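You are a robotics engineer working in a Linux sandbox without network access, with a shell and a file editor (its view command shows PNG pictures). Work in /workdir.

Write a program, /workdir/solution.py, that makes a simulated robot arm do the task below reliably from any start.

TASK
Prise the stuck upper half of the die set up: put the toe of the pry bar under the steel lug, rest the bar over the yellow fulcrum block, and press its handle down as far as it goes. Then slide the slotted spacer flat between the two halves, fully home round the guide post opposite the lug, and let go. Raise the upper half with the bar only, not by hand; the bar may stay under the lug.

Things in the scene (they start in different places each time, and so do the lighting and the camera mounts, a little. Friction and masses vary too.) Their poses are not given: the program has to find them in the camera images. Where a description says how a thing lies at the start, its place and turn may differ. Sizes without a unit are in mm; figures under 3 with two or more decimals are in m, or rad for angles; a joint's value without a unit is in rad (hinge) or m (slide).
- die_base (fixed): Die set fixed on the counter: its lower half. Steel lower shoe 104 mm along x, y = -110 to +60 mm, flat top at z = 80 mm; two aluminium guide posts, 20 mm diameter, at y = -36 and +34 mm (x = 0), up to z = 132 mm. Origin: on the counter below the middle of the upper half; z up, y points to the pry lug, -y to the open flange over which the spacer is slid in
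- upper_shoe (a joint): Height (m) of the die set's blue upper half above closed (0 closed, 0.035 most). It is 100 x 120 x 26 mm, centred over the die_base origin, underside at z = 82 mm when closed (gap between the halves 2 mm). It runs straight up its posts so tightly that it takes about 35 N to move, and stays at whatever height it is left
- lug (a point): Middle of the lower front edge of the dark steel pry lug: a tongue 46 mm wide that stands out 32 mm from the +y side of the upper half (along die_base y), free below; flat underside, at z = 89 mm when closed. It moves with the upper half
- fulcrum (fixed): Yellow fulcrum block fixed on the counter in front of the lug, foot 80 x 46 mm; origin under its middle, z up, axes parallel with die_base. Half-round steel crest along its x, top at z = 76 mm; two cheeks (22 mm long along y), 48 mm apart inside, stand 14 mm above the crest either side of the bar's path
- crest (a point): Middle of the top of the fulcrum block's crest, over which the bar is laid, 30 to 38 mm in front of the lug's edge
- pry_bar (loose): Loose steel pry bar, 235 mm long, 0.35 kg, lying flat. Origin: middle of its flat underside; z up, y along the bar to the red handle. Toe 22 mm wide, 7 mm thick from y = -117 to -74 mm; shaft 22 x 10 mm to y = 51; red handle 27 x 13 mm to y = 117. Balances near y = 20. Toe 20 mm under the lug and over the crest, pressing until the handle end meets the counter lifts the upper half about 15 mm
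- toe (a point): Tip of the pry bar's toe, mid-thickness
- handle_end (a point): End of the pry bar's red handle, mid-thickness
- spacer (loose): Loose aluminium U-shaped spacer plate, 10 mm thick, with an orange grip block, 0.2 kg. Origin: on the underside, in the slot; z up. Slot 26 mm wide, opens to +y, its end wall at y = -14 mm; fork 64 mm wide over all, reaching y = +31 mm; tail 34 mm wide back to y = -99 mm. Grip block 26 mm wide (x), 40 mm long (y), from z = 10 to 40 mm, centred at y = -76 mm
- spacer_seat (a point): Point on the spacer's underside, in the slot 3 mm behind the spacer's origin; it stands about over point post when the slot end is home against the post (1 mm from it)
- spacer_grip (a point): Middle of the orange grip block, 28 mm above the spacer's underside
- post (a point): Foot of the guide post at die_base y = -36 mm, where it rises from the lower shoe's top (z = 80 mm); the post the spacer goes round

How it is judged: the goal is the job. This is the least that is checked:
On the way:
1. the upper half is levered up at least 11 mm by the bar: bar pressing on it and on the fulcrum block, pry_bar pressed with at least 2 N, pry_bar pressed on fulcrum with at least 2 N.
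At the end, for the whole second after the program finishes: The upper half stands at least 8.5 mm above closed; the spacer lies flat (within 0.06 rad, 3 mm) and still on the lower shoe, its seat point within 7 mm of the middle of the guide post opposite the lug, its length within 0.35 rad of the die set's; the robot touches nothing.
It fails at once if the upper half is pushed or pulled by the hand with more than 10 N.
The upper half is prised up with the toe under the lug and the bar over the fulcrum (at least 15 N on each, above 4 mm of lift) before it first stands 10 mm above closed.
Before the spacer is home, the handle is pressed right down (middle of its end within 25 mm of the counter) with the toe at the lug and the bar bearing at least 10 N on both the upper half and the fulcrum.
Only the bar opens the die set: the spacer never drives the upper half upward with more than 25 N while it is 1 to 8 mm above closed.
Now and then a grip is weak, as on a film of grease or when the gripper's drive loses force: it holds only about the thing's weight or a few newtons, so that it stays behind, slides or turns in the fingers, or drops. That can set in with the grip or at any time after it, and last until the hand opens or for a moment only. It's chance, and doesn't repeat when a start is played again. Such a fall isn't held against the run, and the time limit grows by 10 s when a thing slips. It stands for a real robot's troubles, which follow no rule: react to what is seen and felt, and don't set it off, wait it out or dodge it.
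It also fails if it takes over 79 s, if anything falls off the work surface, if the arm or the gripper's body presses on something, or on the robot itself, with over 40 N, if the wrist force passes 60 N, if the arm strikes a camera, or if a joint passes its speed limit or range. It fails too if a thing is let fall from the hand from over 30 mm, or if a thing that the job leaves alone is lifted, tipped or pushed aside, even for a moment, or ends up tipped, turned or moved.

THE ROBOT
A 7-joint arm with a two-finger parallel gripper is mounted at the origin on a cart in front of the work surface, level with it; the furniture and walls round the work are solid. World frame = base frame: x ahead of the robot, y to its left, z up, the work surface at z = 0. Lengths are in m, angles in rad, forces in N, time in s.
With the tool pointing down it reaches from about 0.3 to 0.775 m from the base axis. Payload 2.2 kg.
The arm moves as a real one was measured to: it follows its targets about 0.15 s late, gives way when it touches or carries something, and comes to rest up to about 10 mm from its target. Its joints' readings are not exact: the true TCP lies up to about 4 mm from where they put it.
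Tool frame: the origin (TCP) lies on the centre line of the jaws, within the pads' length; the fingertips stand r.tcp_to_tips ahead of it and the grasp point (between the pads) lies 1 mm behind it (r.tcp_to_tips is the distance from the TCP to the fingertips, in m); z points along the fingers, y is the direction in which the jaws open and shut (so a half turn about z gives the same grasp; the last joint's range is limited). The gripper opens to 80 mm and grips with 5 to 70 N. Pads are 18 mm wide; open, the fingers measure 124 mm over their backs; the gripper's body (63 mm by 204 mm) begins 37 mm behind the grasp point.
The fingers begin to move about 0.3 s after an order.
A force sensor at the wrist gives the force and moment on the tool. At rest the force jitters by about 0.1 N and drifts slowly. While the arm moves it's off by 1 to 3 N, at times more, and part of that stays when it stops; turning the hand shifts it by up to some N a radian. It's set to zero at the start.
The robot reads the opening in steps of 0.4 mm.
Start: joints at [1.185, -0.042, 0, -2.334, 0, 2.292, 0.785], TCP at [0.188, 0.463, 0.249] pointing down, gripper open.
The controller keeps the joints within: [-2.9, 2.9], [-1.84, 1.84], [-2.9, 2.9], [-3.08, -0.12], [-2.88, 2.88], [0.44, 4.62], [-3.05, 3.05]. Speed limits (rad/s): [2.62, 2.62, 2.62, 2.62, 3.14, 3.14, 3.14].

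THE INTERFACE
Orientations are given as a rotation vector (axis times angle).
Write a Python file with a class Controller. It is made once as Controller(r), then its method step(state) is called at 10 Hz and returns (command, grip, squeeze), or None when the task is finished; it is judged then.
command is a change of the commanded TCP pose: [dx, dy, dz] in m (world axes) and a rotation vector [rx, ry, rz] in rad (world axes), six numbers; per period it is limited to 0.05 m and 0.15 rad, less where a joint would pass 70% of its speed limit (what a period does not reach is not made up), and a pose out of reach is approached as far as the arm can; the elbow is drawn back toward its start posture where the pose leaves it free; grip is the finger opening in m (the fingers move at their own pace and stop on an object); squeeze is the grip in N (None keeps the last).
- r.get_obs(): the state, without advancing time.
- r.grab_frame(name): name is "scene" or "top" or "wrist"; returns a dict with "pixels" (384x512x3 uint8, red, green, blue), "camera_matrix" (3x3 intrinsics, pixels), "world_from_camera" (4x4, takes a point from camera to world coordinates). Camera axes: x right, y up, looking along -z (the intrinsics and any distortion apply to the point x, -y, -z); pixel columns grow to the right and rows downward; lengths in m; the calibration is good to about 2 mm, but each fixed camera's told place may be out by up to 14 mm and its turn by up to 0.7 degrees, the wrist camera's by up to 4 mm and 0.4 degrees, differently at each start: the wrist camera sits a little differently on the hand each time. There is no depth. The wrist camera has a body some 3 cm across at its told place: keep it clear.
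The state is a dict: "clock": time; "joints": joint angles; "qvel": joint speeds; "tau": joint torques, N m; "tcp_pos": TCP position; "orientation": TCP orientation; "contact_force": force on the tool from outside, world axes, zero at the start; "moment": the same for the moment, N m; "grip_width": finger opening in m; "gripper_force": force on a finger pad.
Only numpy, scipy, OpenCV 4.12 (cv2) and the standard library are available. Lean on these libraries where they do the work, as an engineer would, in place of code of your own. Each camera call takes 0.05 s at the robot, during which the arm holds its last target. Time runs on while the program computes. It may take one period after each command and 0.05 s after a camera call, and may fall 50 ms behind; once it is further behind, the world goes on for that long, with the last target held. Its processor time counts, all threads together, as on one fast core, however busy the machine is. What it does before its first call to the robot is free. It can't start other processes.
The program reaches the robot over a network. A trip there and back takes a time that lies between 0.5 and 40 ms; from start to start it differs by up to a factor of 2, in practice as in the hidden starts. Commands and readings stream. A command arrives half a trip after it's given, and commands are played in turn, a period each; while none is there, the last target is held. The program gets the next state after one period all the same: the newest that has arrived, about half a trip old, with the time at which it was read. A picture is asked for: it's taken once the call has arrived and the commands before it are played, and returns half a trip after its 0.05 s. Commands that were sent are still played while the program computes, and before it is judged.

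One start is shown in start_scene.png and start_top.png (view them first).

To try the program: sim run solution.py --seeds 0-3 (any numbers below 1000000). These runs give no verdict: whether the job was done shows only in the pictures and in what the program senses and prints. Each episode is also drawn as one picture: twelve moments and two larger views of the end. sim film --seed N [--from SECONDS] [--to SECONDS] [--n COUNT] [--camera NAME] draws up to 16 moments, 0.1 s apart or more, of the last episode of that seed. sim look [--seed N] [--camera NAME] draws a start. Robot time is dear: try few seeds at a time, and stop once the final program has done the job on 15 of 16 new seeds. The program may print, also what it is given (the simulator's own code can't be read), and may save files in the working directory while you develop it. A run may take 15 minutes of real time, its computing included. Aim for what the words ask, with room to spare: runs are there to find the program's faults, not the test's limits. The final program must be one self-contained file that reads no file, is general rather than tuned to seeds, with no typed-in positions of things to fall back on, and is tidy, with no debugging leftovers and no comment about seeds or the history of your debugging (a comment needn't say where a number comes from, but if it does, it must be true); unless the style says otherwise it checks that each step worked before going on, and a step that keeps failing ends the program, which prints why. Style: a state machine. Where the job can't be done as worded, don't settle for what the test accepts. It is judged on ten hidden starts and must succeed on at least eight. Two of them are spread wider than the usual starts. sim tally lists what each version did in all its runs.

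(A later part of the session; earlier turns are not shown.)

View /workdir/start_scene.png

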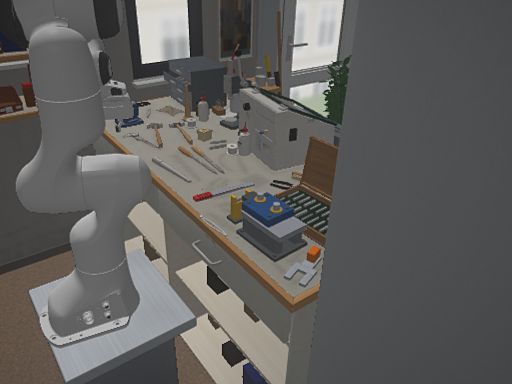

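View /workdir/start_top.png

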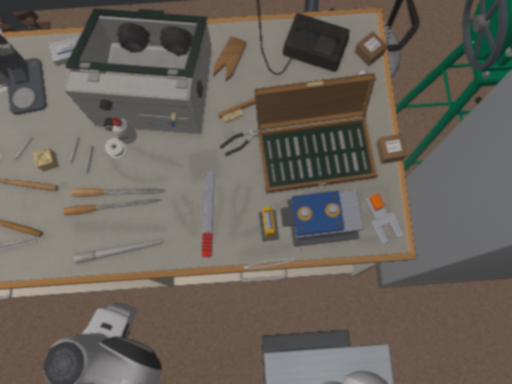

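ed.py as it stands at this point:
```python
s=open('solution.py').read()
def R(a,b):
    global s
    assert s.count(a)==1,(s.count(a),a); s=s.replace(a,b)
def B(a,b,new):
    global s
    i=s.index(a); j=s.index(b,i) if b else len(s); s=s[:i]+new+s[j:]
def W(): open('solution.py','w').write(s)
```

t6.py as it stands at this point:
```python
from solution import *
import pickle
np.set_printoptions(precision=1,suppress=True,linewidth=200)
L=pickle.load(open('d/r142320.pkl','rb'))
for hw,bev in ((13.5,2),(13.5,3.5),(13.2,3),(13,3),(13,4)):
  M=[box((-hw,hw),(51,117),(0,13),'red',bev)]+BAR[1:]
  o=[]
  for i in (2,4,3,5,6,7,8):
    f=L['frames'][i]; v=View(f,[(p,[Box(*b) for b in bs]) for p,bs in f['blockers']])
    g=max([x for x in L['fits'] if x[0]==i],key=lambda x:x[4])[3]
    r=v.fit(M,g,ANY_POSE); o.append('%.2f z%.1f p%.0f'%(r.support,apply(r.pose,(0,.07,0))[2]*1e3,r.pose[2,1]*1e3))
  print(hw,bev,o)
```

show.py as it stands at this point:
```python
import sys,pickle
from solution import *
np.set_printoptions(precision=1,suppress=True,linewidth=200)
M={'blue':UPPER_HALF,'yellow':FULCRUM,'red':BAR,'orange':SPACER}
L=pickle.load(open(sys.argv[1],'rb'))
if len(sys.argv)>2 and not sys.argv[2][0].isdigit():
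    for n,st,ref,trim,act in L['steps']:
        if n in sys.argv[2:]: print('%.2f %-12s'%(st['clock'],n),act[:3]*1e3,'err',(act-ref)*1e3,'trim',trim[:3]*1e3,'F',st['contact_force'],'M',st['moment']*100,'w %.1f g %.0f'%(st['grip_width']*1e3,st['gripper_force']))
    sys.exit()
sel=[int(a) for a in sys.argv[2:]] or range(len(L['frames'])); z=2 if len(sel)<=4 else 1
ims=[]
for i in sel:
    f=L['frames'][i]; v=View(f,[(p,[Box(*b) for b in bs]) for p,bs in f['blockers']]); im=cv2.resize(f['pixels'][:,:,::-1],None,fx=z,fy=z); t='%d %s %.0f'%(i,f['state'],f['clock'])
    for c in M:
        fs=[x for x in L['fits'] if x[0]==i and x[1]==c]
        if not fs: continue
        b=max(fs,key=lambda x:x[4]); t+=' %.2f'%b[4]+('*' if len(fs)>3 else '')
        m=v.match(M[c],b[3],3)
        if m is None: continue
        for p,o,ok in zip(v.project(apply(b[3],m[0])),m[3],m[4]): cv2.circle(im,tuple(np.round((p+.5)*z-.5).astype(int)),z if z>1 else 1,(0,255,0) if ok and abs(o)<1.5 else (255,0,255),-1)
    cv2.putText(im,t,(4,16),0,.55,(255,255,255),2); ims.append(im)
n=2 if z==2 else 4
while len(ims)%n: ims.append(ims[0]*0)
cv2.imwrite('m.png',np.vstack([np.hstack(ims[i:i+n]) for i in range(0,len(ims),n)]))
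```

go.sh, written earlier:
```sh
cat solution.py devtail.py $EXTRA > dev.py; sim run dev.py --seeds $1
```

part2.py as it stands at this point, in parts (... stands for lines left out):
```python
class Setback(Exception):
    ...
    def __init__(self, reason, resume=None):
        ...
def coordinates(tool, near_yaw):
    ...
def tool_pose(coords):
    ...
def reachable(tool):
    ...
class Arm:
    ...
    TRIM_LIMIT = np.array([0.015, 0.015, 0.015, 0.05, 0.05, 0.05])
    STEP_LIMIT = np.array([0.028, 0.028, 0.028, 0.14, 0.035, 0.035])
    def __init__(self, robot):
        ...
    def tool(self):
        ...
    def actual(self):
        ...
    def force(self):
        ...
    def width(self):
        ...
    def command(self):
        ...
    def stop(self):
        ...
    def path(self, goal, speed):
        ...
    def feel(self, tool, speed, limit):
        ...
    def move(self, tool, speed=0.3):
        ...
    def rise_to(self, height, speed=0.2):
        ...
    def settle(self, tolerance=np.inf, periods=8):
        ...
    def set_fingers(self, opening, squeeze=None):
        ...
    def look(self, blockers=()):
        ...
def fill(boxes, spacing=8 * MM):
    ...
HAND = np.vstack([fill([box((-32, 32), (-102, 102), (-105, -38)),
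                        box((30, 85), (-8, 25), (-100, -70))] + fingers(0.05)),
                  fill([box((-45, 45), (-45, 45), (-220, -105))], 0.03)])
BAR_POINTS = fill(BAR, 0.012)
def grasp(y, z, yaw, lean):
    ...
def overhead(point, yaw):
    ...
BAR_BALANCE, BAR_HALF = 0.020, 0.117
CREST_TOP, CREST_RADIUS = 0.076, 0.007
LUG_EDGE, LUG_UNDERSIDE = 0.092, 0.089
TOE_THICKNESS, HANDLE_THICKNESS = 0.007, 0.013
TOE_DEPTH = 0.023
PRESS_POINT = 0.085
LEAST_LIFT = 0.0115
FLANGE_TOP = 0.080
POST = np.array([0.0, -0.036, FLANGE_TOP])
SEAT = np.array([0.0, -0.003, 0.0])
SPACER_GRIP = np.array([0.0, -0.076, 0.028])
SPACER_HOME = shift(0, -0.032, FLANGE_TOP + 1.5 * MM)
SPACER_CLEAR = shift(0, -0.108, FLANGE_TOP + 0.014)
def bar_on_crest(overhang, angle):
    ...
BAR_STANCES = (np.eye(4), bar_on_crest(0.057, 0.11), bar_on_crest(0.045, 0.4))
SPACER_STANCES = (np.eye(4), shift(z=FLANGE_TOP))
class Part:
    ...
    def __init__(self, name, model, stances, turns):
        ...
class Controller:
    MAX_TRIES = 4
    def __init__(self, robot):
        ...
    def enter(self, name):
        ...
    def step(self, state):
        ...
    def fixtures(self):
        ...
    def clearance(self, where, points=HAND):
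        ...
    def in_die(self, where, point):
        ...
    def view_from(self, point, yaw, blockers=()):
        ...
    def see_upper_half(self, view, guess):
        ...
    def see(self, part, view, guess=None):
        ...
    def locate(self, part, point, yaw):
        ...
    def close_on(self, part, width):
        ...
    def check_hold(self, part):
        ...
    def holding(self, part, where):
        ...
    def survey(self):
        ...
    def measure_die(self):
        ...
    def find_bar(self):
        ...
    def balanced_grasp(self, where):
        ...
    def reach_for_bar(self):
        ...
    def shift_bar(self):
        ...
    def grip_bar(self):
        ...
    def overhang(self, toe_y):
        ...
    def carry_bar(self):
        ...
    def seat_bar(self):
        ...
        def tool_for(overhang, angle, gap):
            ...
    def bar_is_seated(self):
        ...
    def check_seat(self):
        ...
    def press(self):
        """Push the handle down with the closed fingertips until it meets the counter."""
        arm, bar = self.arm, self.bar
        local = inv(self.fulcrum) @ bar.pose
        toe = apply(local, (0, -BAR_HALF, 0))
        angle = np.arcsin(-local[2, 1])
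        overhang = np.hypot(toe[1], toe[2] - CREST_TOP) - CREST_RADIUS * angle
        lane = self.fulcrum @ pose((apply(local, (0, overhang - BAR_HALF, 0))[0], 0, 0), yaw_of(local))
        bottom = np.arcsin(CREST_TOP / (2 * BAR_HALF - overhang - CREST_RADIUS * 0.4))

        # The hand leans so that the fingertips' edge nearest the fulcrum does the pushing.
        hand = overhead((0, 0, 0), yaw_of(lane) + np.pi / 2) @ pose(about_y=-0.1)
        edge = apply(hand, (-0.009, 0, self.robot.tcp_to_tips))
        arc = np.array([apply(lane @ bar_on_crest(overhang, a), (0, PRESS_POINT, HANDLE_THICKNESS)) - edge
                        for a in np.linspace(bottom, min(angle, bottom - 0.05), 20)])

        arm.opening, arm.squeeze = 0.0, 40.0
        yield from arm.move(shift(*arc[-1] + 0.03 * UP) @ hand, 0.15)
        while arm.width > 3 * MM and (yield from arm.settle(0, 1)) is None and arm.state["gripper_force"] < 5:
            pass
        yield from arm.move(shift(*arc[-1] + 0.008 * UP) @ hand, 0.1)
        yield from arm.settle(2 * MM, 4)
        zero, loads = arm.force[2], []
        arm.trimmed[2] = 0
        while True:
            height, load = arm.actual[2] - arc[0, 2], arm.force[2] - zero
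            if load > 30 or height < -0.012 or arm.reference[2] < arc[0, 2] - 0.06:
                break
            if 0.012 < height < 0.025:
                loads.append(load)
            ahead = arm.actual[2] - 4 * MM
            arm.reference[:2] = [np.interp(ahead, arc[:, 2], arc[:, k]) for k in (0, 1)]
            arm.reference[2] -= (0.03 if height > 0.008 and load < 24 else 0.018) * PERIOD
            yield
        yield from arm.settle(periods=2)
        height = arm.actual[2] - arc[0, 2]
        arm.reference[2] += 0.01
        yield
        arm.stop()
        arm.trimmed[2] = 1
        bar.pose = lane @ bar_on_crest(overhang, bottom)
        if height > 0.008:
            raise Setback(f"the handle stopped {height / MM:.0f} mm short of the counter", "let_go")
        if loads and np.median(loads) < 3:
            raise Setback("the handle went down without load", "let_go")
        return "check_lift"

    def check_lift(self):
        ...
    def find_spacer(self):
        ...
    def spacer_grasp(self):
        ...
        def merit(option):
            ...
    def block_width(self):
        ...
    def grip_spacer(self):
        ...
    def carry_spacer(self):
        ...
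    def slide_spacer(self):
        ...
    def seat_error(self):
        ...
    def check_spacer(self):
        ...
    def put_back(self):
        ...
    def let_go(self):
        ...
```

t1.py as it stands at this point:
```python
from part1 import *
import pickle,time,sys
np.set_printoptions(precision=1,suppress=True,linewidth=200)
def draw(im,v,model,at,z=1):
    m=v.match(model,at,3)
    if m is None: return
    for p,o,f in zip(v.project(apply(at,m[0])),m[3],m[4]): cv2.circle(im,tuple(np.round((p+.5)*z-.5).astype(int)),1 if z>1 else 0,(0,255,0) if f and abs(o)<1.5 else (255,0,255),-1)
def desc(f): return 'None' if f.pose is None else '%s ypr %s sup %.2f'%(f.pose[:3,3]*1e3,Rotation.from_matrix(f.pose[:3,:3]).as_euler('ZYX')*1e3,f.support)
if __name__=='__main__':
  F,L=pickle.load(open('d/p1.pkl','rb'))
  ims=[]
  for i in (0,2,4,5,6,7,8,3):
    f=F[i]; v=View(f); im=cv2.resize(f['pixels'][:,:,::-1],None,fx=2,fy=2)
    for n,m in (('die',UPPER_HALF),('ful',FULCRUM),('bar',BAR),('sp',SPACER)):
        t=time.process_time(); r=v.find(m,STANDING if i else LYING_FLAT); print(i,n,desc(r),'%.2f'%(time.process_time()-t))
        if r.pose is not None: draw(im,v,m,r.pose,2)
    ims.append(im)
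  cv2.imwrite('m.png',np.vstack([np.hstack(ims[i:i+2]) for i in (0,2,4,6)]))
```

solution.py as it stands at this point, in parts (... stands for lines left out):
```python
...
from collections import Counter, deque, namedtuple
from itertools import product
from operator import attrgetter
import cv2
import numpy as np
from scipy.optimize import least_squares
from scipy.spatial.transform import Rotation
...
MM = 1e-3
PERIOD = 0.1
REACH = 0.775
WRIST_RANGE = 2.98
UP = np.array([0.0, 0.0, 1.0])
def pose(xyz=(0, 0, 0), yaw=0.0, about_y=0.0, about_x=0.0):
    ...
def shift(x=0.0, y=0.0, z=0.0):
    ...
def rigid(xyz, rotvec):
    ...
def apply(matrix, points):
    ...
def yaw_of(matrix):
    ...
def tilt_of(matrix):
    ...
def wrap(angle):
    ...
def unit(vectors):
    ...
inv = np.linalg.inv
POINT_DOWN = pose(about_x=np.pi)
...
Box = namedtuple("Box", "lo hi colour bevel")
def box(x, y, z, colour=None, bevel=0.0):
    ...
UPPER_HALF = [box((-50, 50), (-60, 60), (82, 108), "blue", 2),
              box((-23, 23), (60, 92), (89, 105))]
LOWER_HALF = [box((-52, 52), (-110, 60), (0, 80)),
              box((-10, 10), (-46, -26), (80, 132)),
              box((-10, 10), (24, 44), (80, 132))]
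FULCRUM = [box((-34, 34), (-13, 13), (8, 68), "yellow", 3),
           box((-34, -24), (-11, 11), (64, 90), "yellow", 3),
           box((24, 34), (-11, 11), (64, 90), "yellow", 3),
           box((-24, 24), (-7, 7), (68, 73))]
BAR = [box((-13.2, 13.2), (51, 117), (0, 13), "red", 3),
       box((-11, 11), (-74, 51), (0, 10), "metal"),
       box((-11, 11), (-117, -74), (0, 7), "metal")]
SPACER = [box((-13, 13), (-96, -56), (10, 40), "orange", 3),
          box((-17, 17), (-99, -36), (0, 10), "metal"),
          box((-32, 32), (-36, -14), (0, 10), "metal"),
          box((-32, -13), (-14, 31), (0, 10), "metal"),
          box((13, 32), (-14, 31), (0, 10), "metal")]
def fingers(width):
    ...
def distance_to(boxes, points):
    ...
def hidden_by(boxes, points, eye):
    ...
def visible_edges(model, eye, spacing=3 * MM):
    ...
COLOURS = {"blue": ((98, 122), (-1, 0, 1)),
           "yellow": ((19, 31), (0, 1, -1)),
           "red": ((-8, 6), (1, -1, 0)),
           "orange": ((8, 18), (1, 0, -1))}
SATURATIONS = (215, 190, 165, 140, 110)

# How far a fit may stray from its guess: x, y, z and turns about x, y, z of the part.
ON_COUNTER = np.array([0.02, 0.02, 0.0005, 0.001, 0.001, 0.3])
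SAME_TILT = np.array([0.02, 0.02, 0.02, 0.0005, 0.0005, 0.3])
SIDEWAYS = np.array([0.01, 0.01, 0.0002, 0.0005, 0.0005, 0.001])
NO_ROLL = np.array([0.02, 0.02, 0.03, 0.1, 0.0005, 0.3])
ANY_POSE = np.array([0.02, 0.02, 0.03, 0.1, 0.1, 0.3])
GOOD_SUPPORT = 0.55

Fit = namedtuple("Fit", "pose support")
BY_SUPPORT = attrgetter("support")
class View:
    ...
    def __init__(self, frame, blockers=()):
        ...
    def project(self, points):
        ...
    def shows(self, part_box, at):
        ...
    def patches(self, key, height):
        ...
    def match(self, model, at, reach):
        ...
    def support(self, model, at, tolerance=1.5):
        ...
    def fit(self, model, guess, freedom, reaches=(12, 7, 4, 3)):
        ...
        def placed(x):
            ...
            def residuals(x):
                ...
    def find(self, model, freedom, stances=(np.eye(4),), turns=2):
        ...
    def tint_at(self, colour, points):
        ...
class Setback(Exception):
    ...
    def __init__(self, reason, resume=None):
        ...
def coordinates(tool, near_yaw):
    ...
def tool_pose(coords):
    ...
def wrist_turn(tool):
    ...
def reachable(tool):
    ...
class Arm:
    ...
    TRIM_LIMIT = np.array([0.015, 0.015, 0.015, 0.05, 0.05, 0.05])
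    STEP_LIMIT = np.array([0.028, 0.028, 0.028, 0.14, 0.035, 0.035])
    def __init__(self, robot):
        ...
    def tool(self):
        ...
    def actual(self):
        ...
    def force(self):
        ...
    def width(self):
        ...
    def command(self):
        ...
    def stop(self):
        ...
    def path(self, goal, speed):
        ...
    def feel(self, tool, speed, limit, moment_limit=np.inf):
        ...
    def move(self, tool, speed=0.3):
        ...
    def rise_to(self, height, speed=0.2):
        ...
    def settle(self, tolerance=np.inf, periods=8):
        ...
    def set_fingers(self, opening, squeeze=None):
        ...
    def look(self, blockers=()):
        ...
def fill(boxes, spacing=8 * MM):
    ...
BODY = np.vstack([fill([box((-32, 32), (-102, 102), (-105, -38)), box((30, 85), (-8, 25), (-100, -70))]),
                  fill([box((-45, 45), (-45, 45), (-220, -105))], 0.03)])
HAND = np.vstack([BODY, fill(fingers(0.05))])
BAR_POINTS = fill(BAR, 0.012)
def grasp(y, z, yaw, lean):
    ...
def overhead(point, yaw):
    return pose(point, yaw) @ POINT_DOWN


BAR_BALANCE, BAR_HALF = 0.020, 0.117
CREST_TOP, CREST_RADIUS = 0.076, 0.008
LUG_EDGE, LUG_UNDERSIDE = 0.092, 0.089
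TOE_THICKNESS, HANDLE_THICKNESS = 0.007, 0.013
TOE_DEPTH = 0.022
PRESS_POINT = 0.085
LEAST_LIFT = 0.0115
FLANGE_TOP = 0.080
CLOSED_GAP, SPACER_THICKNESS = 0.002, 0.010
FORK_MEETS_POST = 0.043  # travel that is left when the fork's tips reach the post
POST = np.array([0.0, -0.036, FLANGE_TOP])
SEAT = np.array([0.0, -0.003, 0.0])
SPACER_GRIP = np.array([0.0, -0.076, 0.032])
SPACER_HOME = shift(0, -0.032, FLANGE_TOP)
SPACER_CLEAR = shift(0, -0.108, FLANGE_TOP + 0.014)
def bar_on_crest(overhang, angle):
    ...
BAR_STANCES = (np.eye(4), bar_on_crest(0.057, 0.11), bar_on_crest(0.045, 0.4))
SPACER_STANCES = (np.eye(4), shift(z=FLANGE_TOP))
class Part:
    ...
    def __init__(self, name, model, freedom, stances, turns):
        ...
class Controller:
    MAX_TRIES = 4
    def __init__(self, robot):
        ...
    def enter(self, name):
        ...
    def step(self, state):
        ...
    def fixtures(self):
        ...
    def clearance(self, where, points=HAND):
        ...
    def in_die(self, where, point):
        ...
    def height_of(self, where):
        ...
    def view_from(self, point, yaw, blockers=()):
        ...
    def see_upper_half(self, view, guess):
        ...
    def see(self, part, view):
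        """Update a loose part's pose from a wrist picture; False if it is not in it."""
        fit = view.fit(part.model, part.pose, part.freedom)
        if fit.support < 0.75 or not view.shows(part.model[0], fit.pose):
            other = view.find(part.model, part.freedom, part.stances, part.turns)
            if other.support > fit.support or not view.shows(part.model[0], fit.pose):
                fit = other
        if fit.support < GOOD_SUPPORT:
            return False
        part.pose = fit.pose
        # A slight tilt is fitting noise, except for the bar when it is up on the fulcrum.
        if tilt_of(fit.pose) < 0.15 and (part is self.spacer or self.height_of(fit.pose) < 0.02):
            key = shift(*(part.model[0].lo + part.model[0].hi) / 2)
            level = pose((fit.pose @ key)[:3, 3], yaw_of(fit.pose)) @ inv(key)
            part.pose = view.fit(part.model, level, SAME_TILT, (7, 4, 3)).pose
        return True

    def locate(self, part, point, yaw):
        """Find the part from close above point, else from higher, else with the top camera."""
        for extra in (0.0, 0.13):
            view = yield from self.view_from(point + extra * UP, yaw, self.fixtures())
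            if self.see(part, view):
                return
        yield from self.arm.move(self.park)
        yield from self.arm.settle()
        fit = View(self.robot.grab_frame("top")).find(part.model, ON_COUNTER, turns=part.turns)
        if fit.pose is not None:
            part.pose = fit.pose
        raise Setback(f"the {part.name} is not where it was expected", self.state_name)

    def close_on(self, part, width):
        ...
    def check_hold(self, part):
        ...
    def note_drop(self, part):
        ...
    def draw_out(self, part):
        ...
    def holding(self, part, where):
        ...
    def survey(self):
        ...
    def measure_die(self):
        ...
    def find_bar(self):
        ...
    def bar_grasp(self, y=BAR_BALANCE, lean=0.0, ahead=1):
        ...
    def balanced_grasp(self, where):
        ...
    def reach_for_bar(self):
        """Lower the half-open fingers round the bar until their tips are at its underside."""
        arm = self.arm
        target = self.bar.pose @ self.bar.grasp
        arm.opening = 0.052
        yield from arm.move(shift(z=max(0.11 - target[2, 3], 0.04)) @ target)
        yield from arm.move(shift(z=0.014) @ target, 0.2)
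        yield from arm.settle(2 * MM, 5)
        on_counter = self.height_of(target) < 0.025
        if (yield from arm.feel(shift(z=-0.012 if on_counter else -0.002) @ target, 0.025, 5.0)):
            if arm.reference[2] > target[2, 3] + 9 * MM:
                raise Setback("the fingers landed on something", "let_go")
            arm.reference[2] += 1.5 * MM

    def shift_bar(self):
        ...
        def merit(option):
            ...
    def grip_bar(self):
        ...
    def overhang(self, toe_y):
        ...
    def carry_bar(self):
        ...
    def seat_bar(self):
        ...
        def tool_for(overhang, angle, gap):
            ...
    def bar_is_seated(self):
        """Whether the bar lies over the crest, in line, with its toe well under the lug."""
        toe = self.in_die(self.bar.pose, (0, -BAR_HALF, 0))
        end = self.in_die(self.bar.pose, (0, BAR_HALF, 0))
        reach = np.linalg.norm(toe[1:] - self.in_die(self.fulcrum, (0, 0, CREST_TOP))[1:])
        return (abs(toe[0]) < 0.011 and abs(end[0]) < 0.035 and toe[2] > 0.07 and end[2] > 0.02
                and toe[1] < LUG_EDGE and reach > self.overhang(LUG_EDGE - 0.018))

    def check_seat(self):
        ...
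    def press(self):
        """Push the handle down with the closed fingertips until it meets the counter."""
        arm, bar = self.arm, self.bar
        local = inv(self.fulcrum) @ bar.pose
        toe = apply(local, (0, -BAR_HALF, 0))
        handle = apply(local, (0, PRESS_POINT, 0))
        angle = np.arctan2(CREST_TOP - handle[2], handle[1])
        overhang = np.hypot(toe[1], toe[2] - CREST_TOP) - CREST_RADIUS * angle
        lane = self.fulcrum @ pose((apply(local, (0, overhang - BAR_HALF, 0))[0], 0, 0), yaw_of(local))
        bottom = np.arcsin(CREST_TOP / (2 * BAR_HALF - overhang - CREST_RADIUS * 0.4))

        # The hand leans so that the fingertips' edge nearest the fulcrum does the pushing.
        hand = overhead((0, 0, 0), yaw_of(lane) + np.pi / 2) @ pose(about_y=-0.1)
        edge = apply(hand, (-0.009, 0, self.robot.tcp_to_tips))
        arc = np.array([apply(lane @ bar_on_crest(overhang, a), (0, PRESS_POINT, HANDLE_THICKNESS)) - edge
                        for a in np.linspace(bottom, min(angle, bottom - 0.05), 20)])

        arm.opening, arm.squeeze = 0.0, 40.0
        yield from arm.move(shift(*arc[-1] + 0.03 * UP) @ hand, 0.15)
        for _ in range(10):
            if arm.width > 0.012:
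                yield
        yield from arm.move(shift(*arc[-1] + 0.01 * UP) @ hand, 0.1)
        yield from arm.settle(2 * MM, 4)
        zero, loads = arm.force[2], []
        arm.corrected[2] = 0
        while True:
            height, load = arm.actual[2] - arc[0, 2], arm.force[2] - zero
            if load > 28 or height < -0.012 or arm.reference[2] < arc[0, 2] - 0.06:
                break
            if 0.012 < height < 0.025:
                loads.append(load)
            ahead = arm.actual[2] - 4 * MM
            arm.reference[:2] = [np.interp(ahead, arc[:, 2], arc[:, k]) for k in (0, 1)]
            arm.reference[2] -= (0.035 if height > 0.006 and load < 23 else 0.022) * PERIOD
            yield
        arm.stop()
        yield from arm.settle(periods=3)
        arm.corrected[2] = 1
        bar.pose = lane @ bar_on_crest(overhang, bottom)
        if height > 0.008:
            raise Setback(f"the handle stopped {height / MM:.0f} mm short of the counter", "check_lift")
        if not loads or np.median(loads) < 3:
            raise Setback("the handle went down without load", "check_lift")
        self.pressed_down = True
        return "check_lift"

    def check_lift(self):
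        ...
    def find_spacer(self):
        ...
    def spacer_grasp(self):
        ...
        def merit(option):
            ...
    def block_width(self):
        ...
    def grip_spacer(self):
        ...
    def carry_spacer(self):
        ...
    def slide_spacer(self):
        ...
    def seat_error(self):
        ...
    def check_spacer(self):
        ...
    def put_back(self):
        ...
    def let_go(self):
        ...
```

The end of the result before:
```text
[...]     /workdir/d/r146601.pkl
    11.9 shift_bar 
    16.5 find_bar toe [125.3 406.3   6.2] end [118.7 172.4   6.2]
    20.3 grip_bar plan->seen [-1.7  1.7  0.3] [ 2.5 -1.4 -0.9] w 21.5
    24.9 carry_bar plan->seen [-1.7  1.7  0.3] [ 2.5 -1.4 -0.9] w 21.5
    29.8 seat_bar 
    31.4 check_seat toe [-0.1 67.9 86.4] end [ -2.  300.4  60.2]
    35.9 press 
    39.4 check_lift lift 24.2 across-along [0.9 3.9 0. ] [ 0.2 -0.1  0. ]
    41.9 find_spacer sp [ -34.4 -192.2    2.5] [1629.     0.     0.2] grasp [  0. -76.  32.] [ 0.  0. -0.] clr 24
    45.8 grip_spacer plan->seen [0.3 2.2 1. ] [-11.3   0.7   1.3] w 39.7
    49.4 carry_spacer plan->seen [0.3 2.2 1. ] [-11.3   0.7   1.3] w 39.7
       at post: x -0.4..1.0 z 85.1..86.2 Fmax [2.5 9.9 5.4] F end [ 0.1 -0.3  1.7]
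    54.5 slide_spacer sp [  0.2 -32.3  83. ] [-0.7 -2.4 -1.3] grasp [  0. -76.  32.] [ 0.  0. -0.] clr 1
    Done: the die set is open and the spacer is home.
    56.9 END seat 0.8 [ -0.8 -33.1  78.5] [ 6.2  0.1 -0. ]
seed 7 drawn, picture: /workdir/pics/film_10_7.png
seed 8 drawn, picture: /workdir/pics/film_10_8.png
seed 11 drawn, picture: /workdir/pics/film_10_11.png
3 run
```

```bash
cd /workdir; python3 - <<'E'
from ed import *
R('''        Returns model points, pixel normals, matched pixels, offsets and which were found.
''','')
R('''picture's edge.

        """''','''picture's edge."""''')
R("        return points, across, pixels + offsets[:, None] * across, offsets, merit.max(axis=1) > 0",
  "        return Match(points, across, pixels + offsets[:, None] * across, offsets, merit.max(axis=1) > 0, metal)")
R('Fit = namedtuple(','Match = namedtuple("Match", "points normals pixels offsets found metal")\nFit = namedtuple(')
R('''        *_, offsets, found = matched
        return np.mean(found & (np.abs(offsets) <= tolerance))''','''        return np.mean(matched.found & (np.abs(matched.offsets) <= tolerance))''')
B("    def fit(self","    def find(",'''    def fit(self, model, guess, freedom, reaches=(12, 7, 4, 3)):
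        """Pull the model from the guess onto the picture's edges.

        Besides the pose it fits how far blur shifts coloured and metal edges outward,
        which would otherwise pass for a change of distance.
        """
        pivot = shift(*(model[0].lo + model[0].hi) / 2)
        start, back = guess @ pivot, inv(pivot)

        def placed(x):
            return start @ rigid(*np.split(x[:6] * freedom, 2)) @ back

        x = np.zeros(8)
        for reach in reaches:
            matched = self.match(model, placed(x), reach)
            if matched is None or matched.found.sum() < 12:
                return Fit(guess, 0.0)
            edge = Match(*(column[matched.found] for column in matched))

            def residuals(x):
                errors = np.sum((self.project(apply(placed(x), edge.points)) - edge.pixels) * edge.normals, axis=1)
                errors += 0.5 * np.where(edge.metal, x[6], x[7])
                scale = reach / 4
                return np.r_[np.sign(errors) * scale * np.sqrt(np.log1p((errors / scale) ** 2)), x]

            x = least_squares(residuals, x, method="lm", max_nfev=54, xtol=1e-3, ftol=1e-3).x
        return Fit(placed(x), self.support(model, placed(x)))

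''')
R("view.match(part.model, expected, 3)[0]","view.match(part.model, expected, 3).points")
W()
E
cat > t6.py <<'E'
from solution import *
import pickle,glob
np.set_printoptions(precision=1,suppress=True,linewidth=200)
M={'blue':UPPER_HALF,'yellow':FULCRUM,'red':BAR,'orange':SPACER}
for fn in sorted(glob.glob('d/r*.pkl')):
  L=pickle.load(open(fn,'rb')); print(fn)
  for i,f in enumerate(L['frames'][:16]):
    if f['state'] in('survey','carry_bar','carry_spacer'): continue
    v=View(f,[(p,[Box(*b) for b in bs]) for p,bs in f['blockers']])
    fs=[x for x in L['fits'] if x[0]==i and x[1]!='yellow']; x=fs[-1]; c=x[1]
    g=x[3]@shift(.002,.002,.003)
    fr=SAME_TILT if c=='blue' or f['state'].startswith('grip') else NO_ROLL if c=='red' else ANY_POSE
    r=v.fit(M[c],g,fr); k=(M[c][0].lo+M[c][0].hi)/2*(1,1,0)
    print('  ',i,f['state'],'old z %.1f s %.2f'%(apply(x[3],k)[2]*1e3,x[4]),'new z %.1f pitch %.0f roll %.0f s %.2f'%(apply(r.pose,k)[2]*1e3,r.pose[2,1]*1e3,r.pose[2,0]*1e3,r.support),(apply(r.pose,k)-apply(x[3],k))[:2]*1e3)
E
python3 t6.py
```

```text
d/r140480.pkl
   1 measure_die old z -1.0 s 1.00 new z -1.1 pitch 0 roll -0 s 1.00 [ 0. -0.]
   2 find_bar old z -4.3 s 0.97 new z -0.7 pitch -24 roll -52 s 0.97 [-0.3 -0.4]
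   3 grip_bar old z 0.2 s 0.74 new z 2.5 pitch -13 roll -15 s 0.68 [-0.3 -0.8]
   6 check_seat old z 58.8 s 0.95 new z 61.5 pitch -78 roll 53 s 0.96 [-0.2  0.9]
   7 find_bar old z 16.4 s 0.90 new z 24.8 pitch -336 roll 7 s 0.93 [-0.3  0.5]
   8 grip_bar old z 16.0 s 0.78 new z 17.4 pitch -446 roll 18 s 0.78 [-0.1  1.4]
   11 check_seat old z 7.8 s 0.99 new z 10.8 pitch -427 roll 20 s 0.99 [-0.1  0.5]
   12 find_bar old z 16.2 s 0.91 new z 22.7 pitch -332 roll 11 s 0.93 [-0.3  0.5]
   13 grip_bar old z 14.2 s 0.78 new z 15.6 pitch -445 roll 33 s 0.75 [-0.   1.3]
d/r142320.pkl
   1 measure_die old z -1.1 s 0.84 new z -1.1 pitch -0 roll 0 s 0.84 [ 0. -0.]
   2 find_bar old z -4.3 s 0.97 new z -0.6 pitch -25 roll -55 s 0.97 [-0.3 -0.4]
   3 grip_bar old z 0.6 s 0.89 new z 2.3 pitch 4 roll -47 s 0.71 [-0.1 -0.5]
   4 find_bar old z 4.6 s 0.84 new z -1.0 pitch -25 roll -0 s 0.97 [ 0.9 -0.1]
   5 grip_bar old z 0.7 s 0.74 new z 2.3 pitch -3 roll 37 s 0.75 [ 0.1 -0.4]
   8 check_seat old z 58.6 s 0.96 new z 61.7 pitch -66 roll -38 s 0.94 [-0.2  1. ]
   9 check_lift old z 20.8 s 1.00 new z 21.2 pitch 0 roll 0 s 1.00 [ 0.2 -0. ]
   10 find_spacer old z -1.1 s 0.85 new z 1.3 pitch 0 roll -21 s 0.82 [-0.1  0.6]
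   11 grip_spacer old z -1.1 s 0.84 new z -1.0 pitch 33 roll -60 s 0.83 [ 0. -0.]
   14 check_spacer old z 76.8 s 0.90 new z 77.0 pitch -7 roll 7 s 0.96 [ 0.  -0.1]
d/r145262.pkl
   1 measure_die old z -0.6 s 0.98 new z -0.5 pitch -0 roll 0 s 0.96 [0. 0.]
   2 find_bar old z 4.7 s 0.92 new z -1.2 pitch -25 roll -0 s 0.96 [ 0.2 -0.1]
   3 grip_bar old z 1.3 s 0.91 new z 1.2 pitch -0 roll -0 s 0.91 [ 0. -0.]
   6 check_seat old z 62.4 s 0.95 new z 62.4 pitch -82 roll 26 s 0.93 [-0.  0.]
   7 find_bar old z 60.3 s 0.94 new z 61.5 pitch -29 roll 35 s 0.86 [0.1 0.9]
   8 grip_bar old z 63.7 s 0.75 new z 63.6 pitch -153 roll 34 s 0.75 [0. 0.]
   11 check_seat old z 61.6 s 0.95 new z 62.6 pitch -78 roll -2 s 0.90 [0.  0.5]
   12 check_lift old z 22.3 s 0.99 new z 23.0 pitch -0 roll 0 s 0.95 [ 0.3 -0.1]
   13 find_spacer old z 1.7 s 0.86 new z 0.9 pitch 1 roll -39 s 0.87 [-0.2 -1.6]
   14 grip_spacer old z 1.8 s 0.57 new z 1.6 pitch 0 roll -0 s 0.58 [ 0.2 -0.3]
d/r145272.pkl
   1 measure_die old z -1.5 s 0.98 new z -1.2 pitch -0 roll 0 s 0.94 [-0.   0.1]
   2 find_bar old z -9.9 s 0.89 new z -3.9 pitch -46 roll 177 s 0.89 [-0.7  0.5]
   3 find_bar old z -11.4 s 0.91 new z -3.3 pitch -41 roll 157 s 0.94 [-1.3  1. ]
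   4 find_bar old z -12.3 s 0.89 new z -3.2 pitch -41 roll 166 s 0.92 [-1.6  1.1]
   5 find_bar old z -7.9 s 0.94 new z -2.7 pitch -36 roll 178 s 0.95 [-0.5  0.4]
d/r145273.pkl
   1 measure_die old z -3.0 s 0.96 new z -3.1 pitch 0 roll 0 s 0.95 [0. 0.]
   2 find_bar old z -8.7 s 0.89 new z -6.1 pitch -43 roll -225 s 0.92 [-0.2  0.5]
   3 find_bar old z -12.1 s 0.93 new z -5.0 pitch -37 roll -251 s 0.92 [-0.7  0.4]
   4 find_bar old z -11.7 s 0.93 new z -5.9 pitch -40 roll -244 s 0.91 [-0.5  0.3]
   5 find_bar old z -11.9 s 0.94 new z -6.0 pitch -40 roll -253 s 0.92 [-0.6  0.3]
d/r146589.pkl
   1 measure_die old z -2.2 s 0.96 new z -1.8 pitch -0 roll 0 s 0.96 [-0.   0.1]
   2 find_bar old z -15.5 s 0.88 new z -4.6 pitch -47 roll -0 s 0.92 [0.6 0.1]
   3 find_bar old z -15.3 s 0.87 new z -4.5 pitch -46 roll -0 s 0.93 [0.7 0.2]
   4 find_bar old z -17.7 s 0.87 new z -3.5 pitch 22 roll 0 s 0.91 [ 0.7 -0. ]
   5 find_bar old z -16.0 s 0.87 new z -3.6 pitch 19 roll -0 s 0.91 [0.5 0.2]
d/r146590.pkl
   1 measure_die old z -3.7 s 0.95 new z -3.8 pitch 0 roll 0 s 0.95 [ 0.  -0.1]
   2 find_bar old z -14.1 s 0.88 new z -7.0 pitch -48 roll 0 s 0.93 [ 0.2 -0.1]
   3 find_bar old z -13.3 s 0.88 new z -6.8 pitch -46 roll -0 s 0.92 [0.3 0.1]
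   4 find_bar old z -13.5 s 0.88 new z -7.0 pitch -10 roll -0 s 0.91 [0.1 0.1]
   5 find_bar old z -13.0 s 0.88 new z -7.0 pitch -47 roll -0 s 0.94 [0.2 0.1]
d/r146601.pkl
   1 measure_die old z -1.2 s 0.96 new z -1.2 pitch -0 roll 0 s 0.96 [-0. -0.]
   2 find_bar old z 4.2 s 0.99 new z 4.8 pitch -33 roll 0 s 0.98 [-0.3 -0.6]
   3 find_bar old z 5.0 s 0.89 new z -0.5 pitch -26 roll -0 s 0.95 [ 0.3 -0.1]
   4 grip_bar old z 2.7 s 0.90 new z 2.9 pitch -0 roll -0 s 0.90 [-0. -0.]
   7 check_seat old z 62.7 s 0.93 new z 62.8 pitch -83 roll 8 s 0.94 [0.  0.1]
   8 check_lift old z 23.0 s 0.99 new z 23.7 pitch -0 roll 0 s 0.95 [ 0.2 -0.1]
   9 find_spacer old z 1.3 s 0.86 new z -0.7 pitch 11 roll -44 s 0.87 [-0.4 -2.1]
   10 grip_spacer old z 1.9 s 0.56 new z 1.7 pitch 0 roll -0 s 0.59 [ 0.1 -0.4]
   13 check_spacer old z 77.3 s 0.83 new z 77.9 pitch -16 roll -7 s 0.92 [-0.3 -0.1]
```

```bash
cd /workdir; python3 - <<'E'
from ed import *
B("        # A slight tilt is fitting noise","    def locate",'''        # Height and tilt are hard to see, so take them from what the part rests on.
        key = shift(*(part.model[0].lo + part.model[0].hi)[:2] / 2)
        anchor = (fit.pose @ key)[:3, 3]
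        for surface in self.die[2, 3] + np.array([0.0, FLANGE_TOP][:1 if part is self.bar else 2]):
            if tilt_of(fit.pose) < 0.15 and abs(anchor[2] - surface) < 0.015:
                level = pose((*anchor[:2], surface), yaw_of(fit.pose)) @ inv(key)
                part.pose = view.fit(part.model, level, ON_COUNTER, (7, 4, 3)).pose
                return True
        if part is self.bar:
            self.rest_on_crest(anchor, key)
        return True

    def rest_on_crest(self, anchor, key):
        """If the bar passes between the cheeks, pitch it about its handle down onto the crest."""
        handle = apply(inv(self.fulcrum), anchor)
        yaw = yaw_of(inv(self.fulcrum) @ self.bar.pose)
        if abs(yaw) < 0.5 and 0 < handle[1] < 0.195 and abs(handle[0] + handle[1] * np.tan(yaw)) < 0.018:
            angle = np.arctan2(CREST_TOP - handle[2], handle[1] / np.cos(yaw))
            self.bar.pose = self.fulcrum @ pose(handle, yaw, about_x=-angle) @ inv(key)

''')
R('''        handle = apply(local, (0, PRESS_POINT, 0))
        angle = np.arctan2(CREST_TOP - handle[2], handle[1])
''','''        angle = np.arcsin(-local[2, 1])
''')
R("TOE_DEPTH = 0.022","TOE_DEPTH = 0.021")
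R("LUG_EDGE - 0.018","LUG_EDGE - 0.016")
R("target[2, 3] + 9 * MM","target[2, 3] + 0.012")
R("shift(z=0.014) @ target, 0.2","shift(z=0.017) @ target, 0.2")
R("-0.012 if on_counter else -0.002) @ target, 0.025","-0.014 if on_counter else -0.002) @ target, 0.03")
import ed
ed.s=ed.s.replace("ON_COUNTER","LYING_FLAT")
W()
E
sh go.sh 8,11,47; python3 show.py d/r146601.pkl 9 10 11 12
```

View /workdir/m.png

```text
seed 8: ran (55.63 s, 0.24 s of it while the program computed)
  peaks (forces smoothed over 0.04 s; joint_speed as a share of its limit): {'wrist_N': 25.67, 'joint_speed': 0.56}
  printed:
    0.2 survey 
    3.1 measure_die die [476.   77.5  -2.3] [86.5 -0.   0.1] ful [  0. 128.   0.]
    5.2 find_bar toe [166.1 145.7  -0.1] end [-47.8 240.5  -0.1]
    /workdir/d/r147529.pkl
    11.9 shift_bar 
    14.7 find_bar toe [164.8 214.1  -0.1] end [-48.1 311.2  -0.1]
    18.5 grip_bar plan->seen [-1.9  1.6 -1. ] [5.3 1.5 1. ] w 21.5
    21.6 carry_bar plan->seen [-1.9  1.6 -1. ] [5.3 1.5 1. ] w 21.5
    26.5 seat_bar 
    28.5 check_seat toe [-2.5 67.5 82.3] end [ -1.1 300.3  58.2]
    32.7 press 
    36.2 check_lift lift 22.4 across-along [ 0.6  4.3 -0. ] [-0.8 -0.1 -0.1]
    38.8 find_spacer sp [ -75.7 -259.3    1. ] [1715.8   -0.     0.5] grasp [  0. -76.  32.] [ 0.  0. -0.] clr 56
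    42.7 grip_spacer plan->seen [0.4 2.4 2.8] [-11.7   1.2   0.6] w 39.7
    46.5 carry_spacer plan->seen [0.4 2.4 2.8] [-11.7   1.2   0.6] w 39.7
       at post: x -0.4..1.8 z 83.9..86.2 Fmax [1.6 8.7 5.8] F end [-0.2 -0.1  2.2]
    51.7 slide_spacer sp [  0.9 -32.1  83.5] [-0.7 -3.3 -1.4] grasp [  0. -76.  32.] [ 0.  0. -0.] clr 1
    Done: the die set is open and the spacer is home.
    54.2 END seat 0.6 [  0.6 -32.9  80. ] [1.2 0.1 0. ]
seed 11: ran (47.43 s, 0.33 s of it while the program computed)
  peaks (forces smoothed over 0.04 s; joint_speed as a share of its limit): {'wrist_N': 31.67, 'joint_speed': 0.4}
  printed:
    0.2 survey 
    3.4 measure_die die [468.3  40.3  -3.9] [-137.7   -0.1    0.1] ful [  0.1 132.2   0. ]
    5.8 find_bar toe [124.3 259.2  -0.1] end [-108.5  282.6   -0.1]
    9.5 grip_bar plan->seen [-0.3  0.5 -2.4] [-6.2  2.4 -1.1] w 21.5
    /workdir/d/r147536.pkl
    13.0 carry_bar plan->seen [-0.3  0.5 -2.4] [-6.2  2.4 -1.1] w 21.5
    17.9 seat_bar 
    19.5 check_seat toe [-0.9 67.9 82.4] end [ -1.7 300.7  59.1]
    24.1 press 
    27.6 check_lift lift 24.6 across-along [-4.4  3.6 -0. ] [-1.  -0.1 -0. ]
    29.6 find_spacer sp [   0.5 -246.8    0.9] [-2635.8    -0.1     0.3] grasp [  0. -68.  32.] [1570.8  200.    -0. ] clr 7
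    33.9 grip_spacer plan->seen [0.5 0.3 4.3] [ 2.6 -3.4  3.5] w 25.7
    38.1 carry_spacer plan->seen [0.5 0.3 4.3] [ 2.6 -3.4  3.5] w 25.7
       at post: x 0.3..0.9 z 85.0..85.1 Fmax [1.3 8.5 3.3] F end [ 0.3 -0.3  2.1]
    43.3 slide_spacer sp [ -0.1 -31.5  85.1] [-1.8  1.2 -2. ] grasp [  0. -68.  32.] [1570.8  200.    -0. ] clr 15
    Done: the die set is open and the spacer is home.
    46.0 END seat 0.8 [  0.1 -33.8  79.8] [-8.9 -0.2 -0.1]
seed 47: ran (56.98 s, 0.47 s of it while the program computed)
  peaks (forces smoothed over 0.04 s; joint_speed as a share of its limit): {'wrist_N': 31.49, 'joint_speed': 0.53}
  printed:
    0.2 survey 
    3.4 measure_die die [497.8  67.   -6.1] [-115.6    0.     0.1] ful [ -0.3 127.4   0. ]
    6.3 find_bar toe [-76.5 292.   -0. ] end [119.5 164.3  -0. ]
    /workdir/d/r147535.pkl
    12.2 shift_bar 
    15.0 find_bar toe [-75.4 337.2  -0. ] end [121.7 211.1  -0. ]
    18.7 grip_bar plan->seen [-1.5  1.5 -3.8] [-3.2 -2.2  2. ] w 21.5
    22.5 carry_bar plan->seen [-1.5  1.5 -3.8] [-3.2 -2.2  2. ] w 21.5
    27.3 seat_bar 
    28.9 check_seat toe [-4.1 68.6 81.4] end [ -1.1 301.6  60. ]
    33.6 press 
    37.1 check_lift lift 22.4 across-along [ 1.6  1.6 -0. ] [-0.1 -0.1 -0.1]
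    40.0 find_spacer sp [ -22.8 -247.7    1. ] [2211.6    0.     0.4] grasp [  0. -76.  32.] [ 0.  0. -0.] clr 25
    44.0 grip_spacer plan->seen [-0.7  1.9  3.7] [-3.8  0.2  2.6] w 39.7
    47.9 carry_spacer plan->seen [-0.7  1.9  3.7] [-3.8  0.2  2.6] w 39.7
       at post: x 1.1..1.2 z 84.6..85.1 Fmax [1.5 7.9 4.5] F end [-0.  -0.5  2.2]
    53.1 slide_spacer sp [ -0.5 -31.8  83.3] [-0.4  1.8 -1.7] grasp [  0. -76.  32.] [ 0.  0. -0.] clr 1
    Done: the die set is open and the spacer is home.
    55.6 END seat 0.6 [ -0.6 -32.9  80. ] [0.4 0.  0. ]
seed 8 drawn, picture: /workdir/pics/film_13_8.png
seed 11 drawn, picture: /workdir/pics/film_13_11.png
seed 47 drawn, picture: /workdir/pics/film_13_47.png
3 run
```

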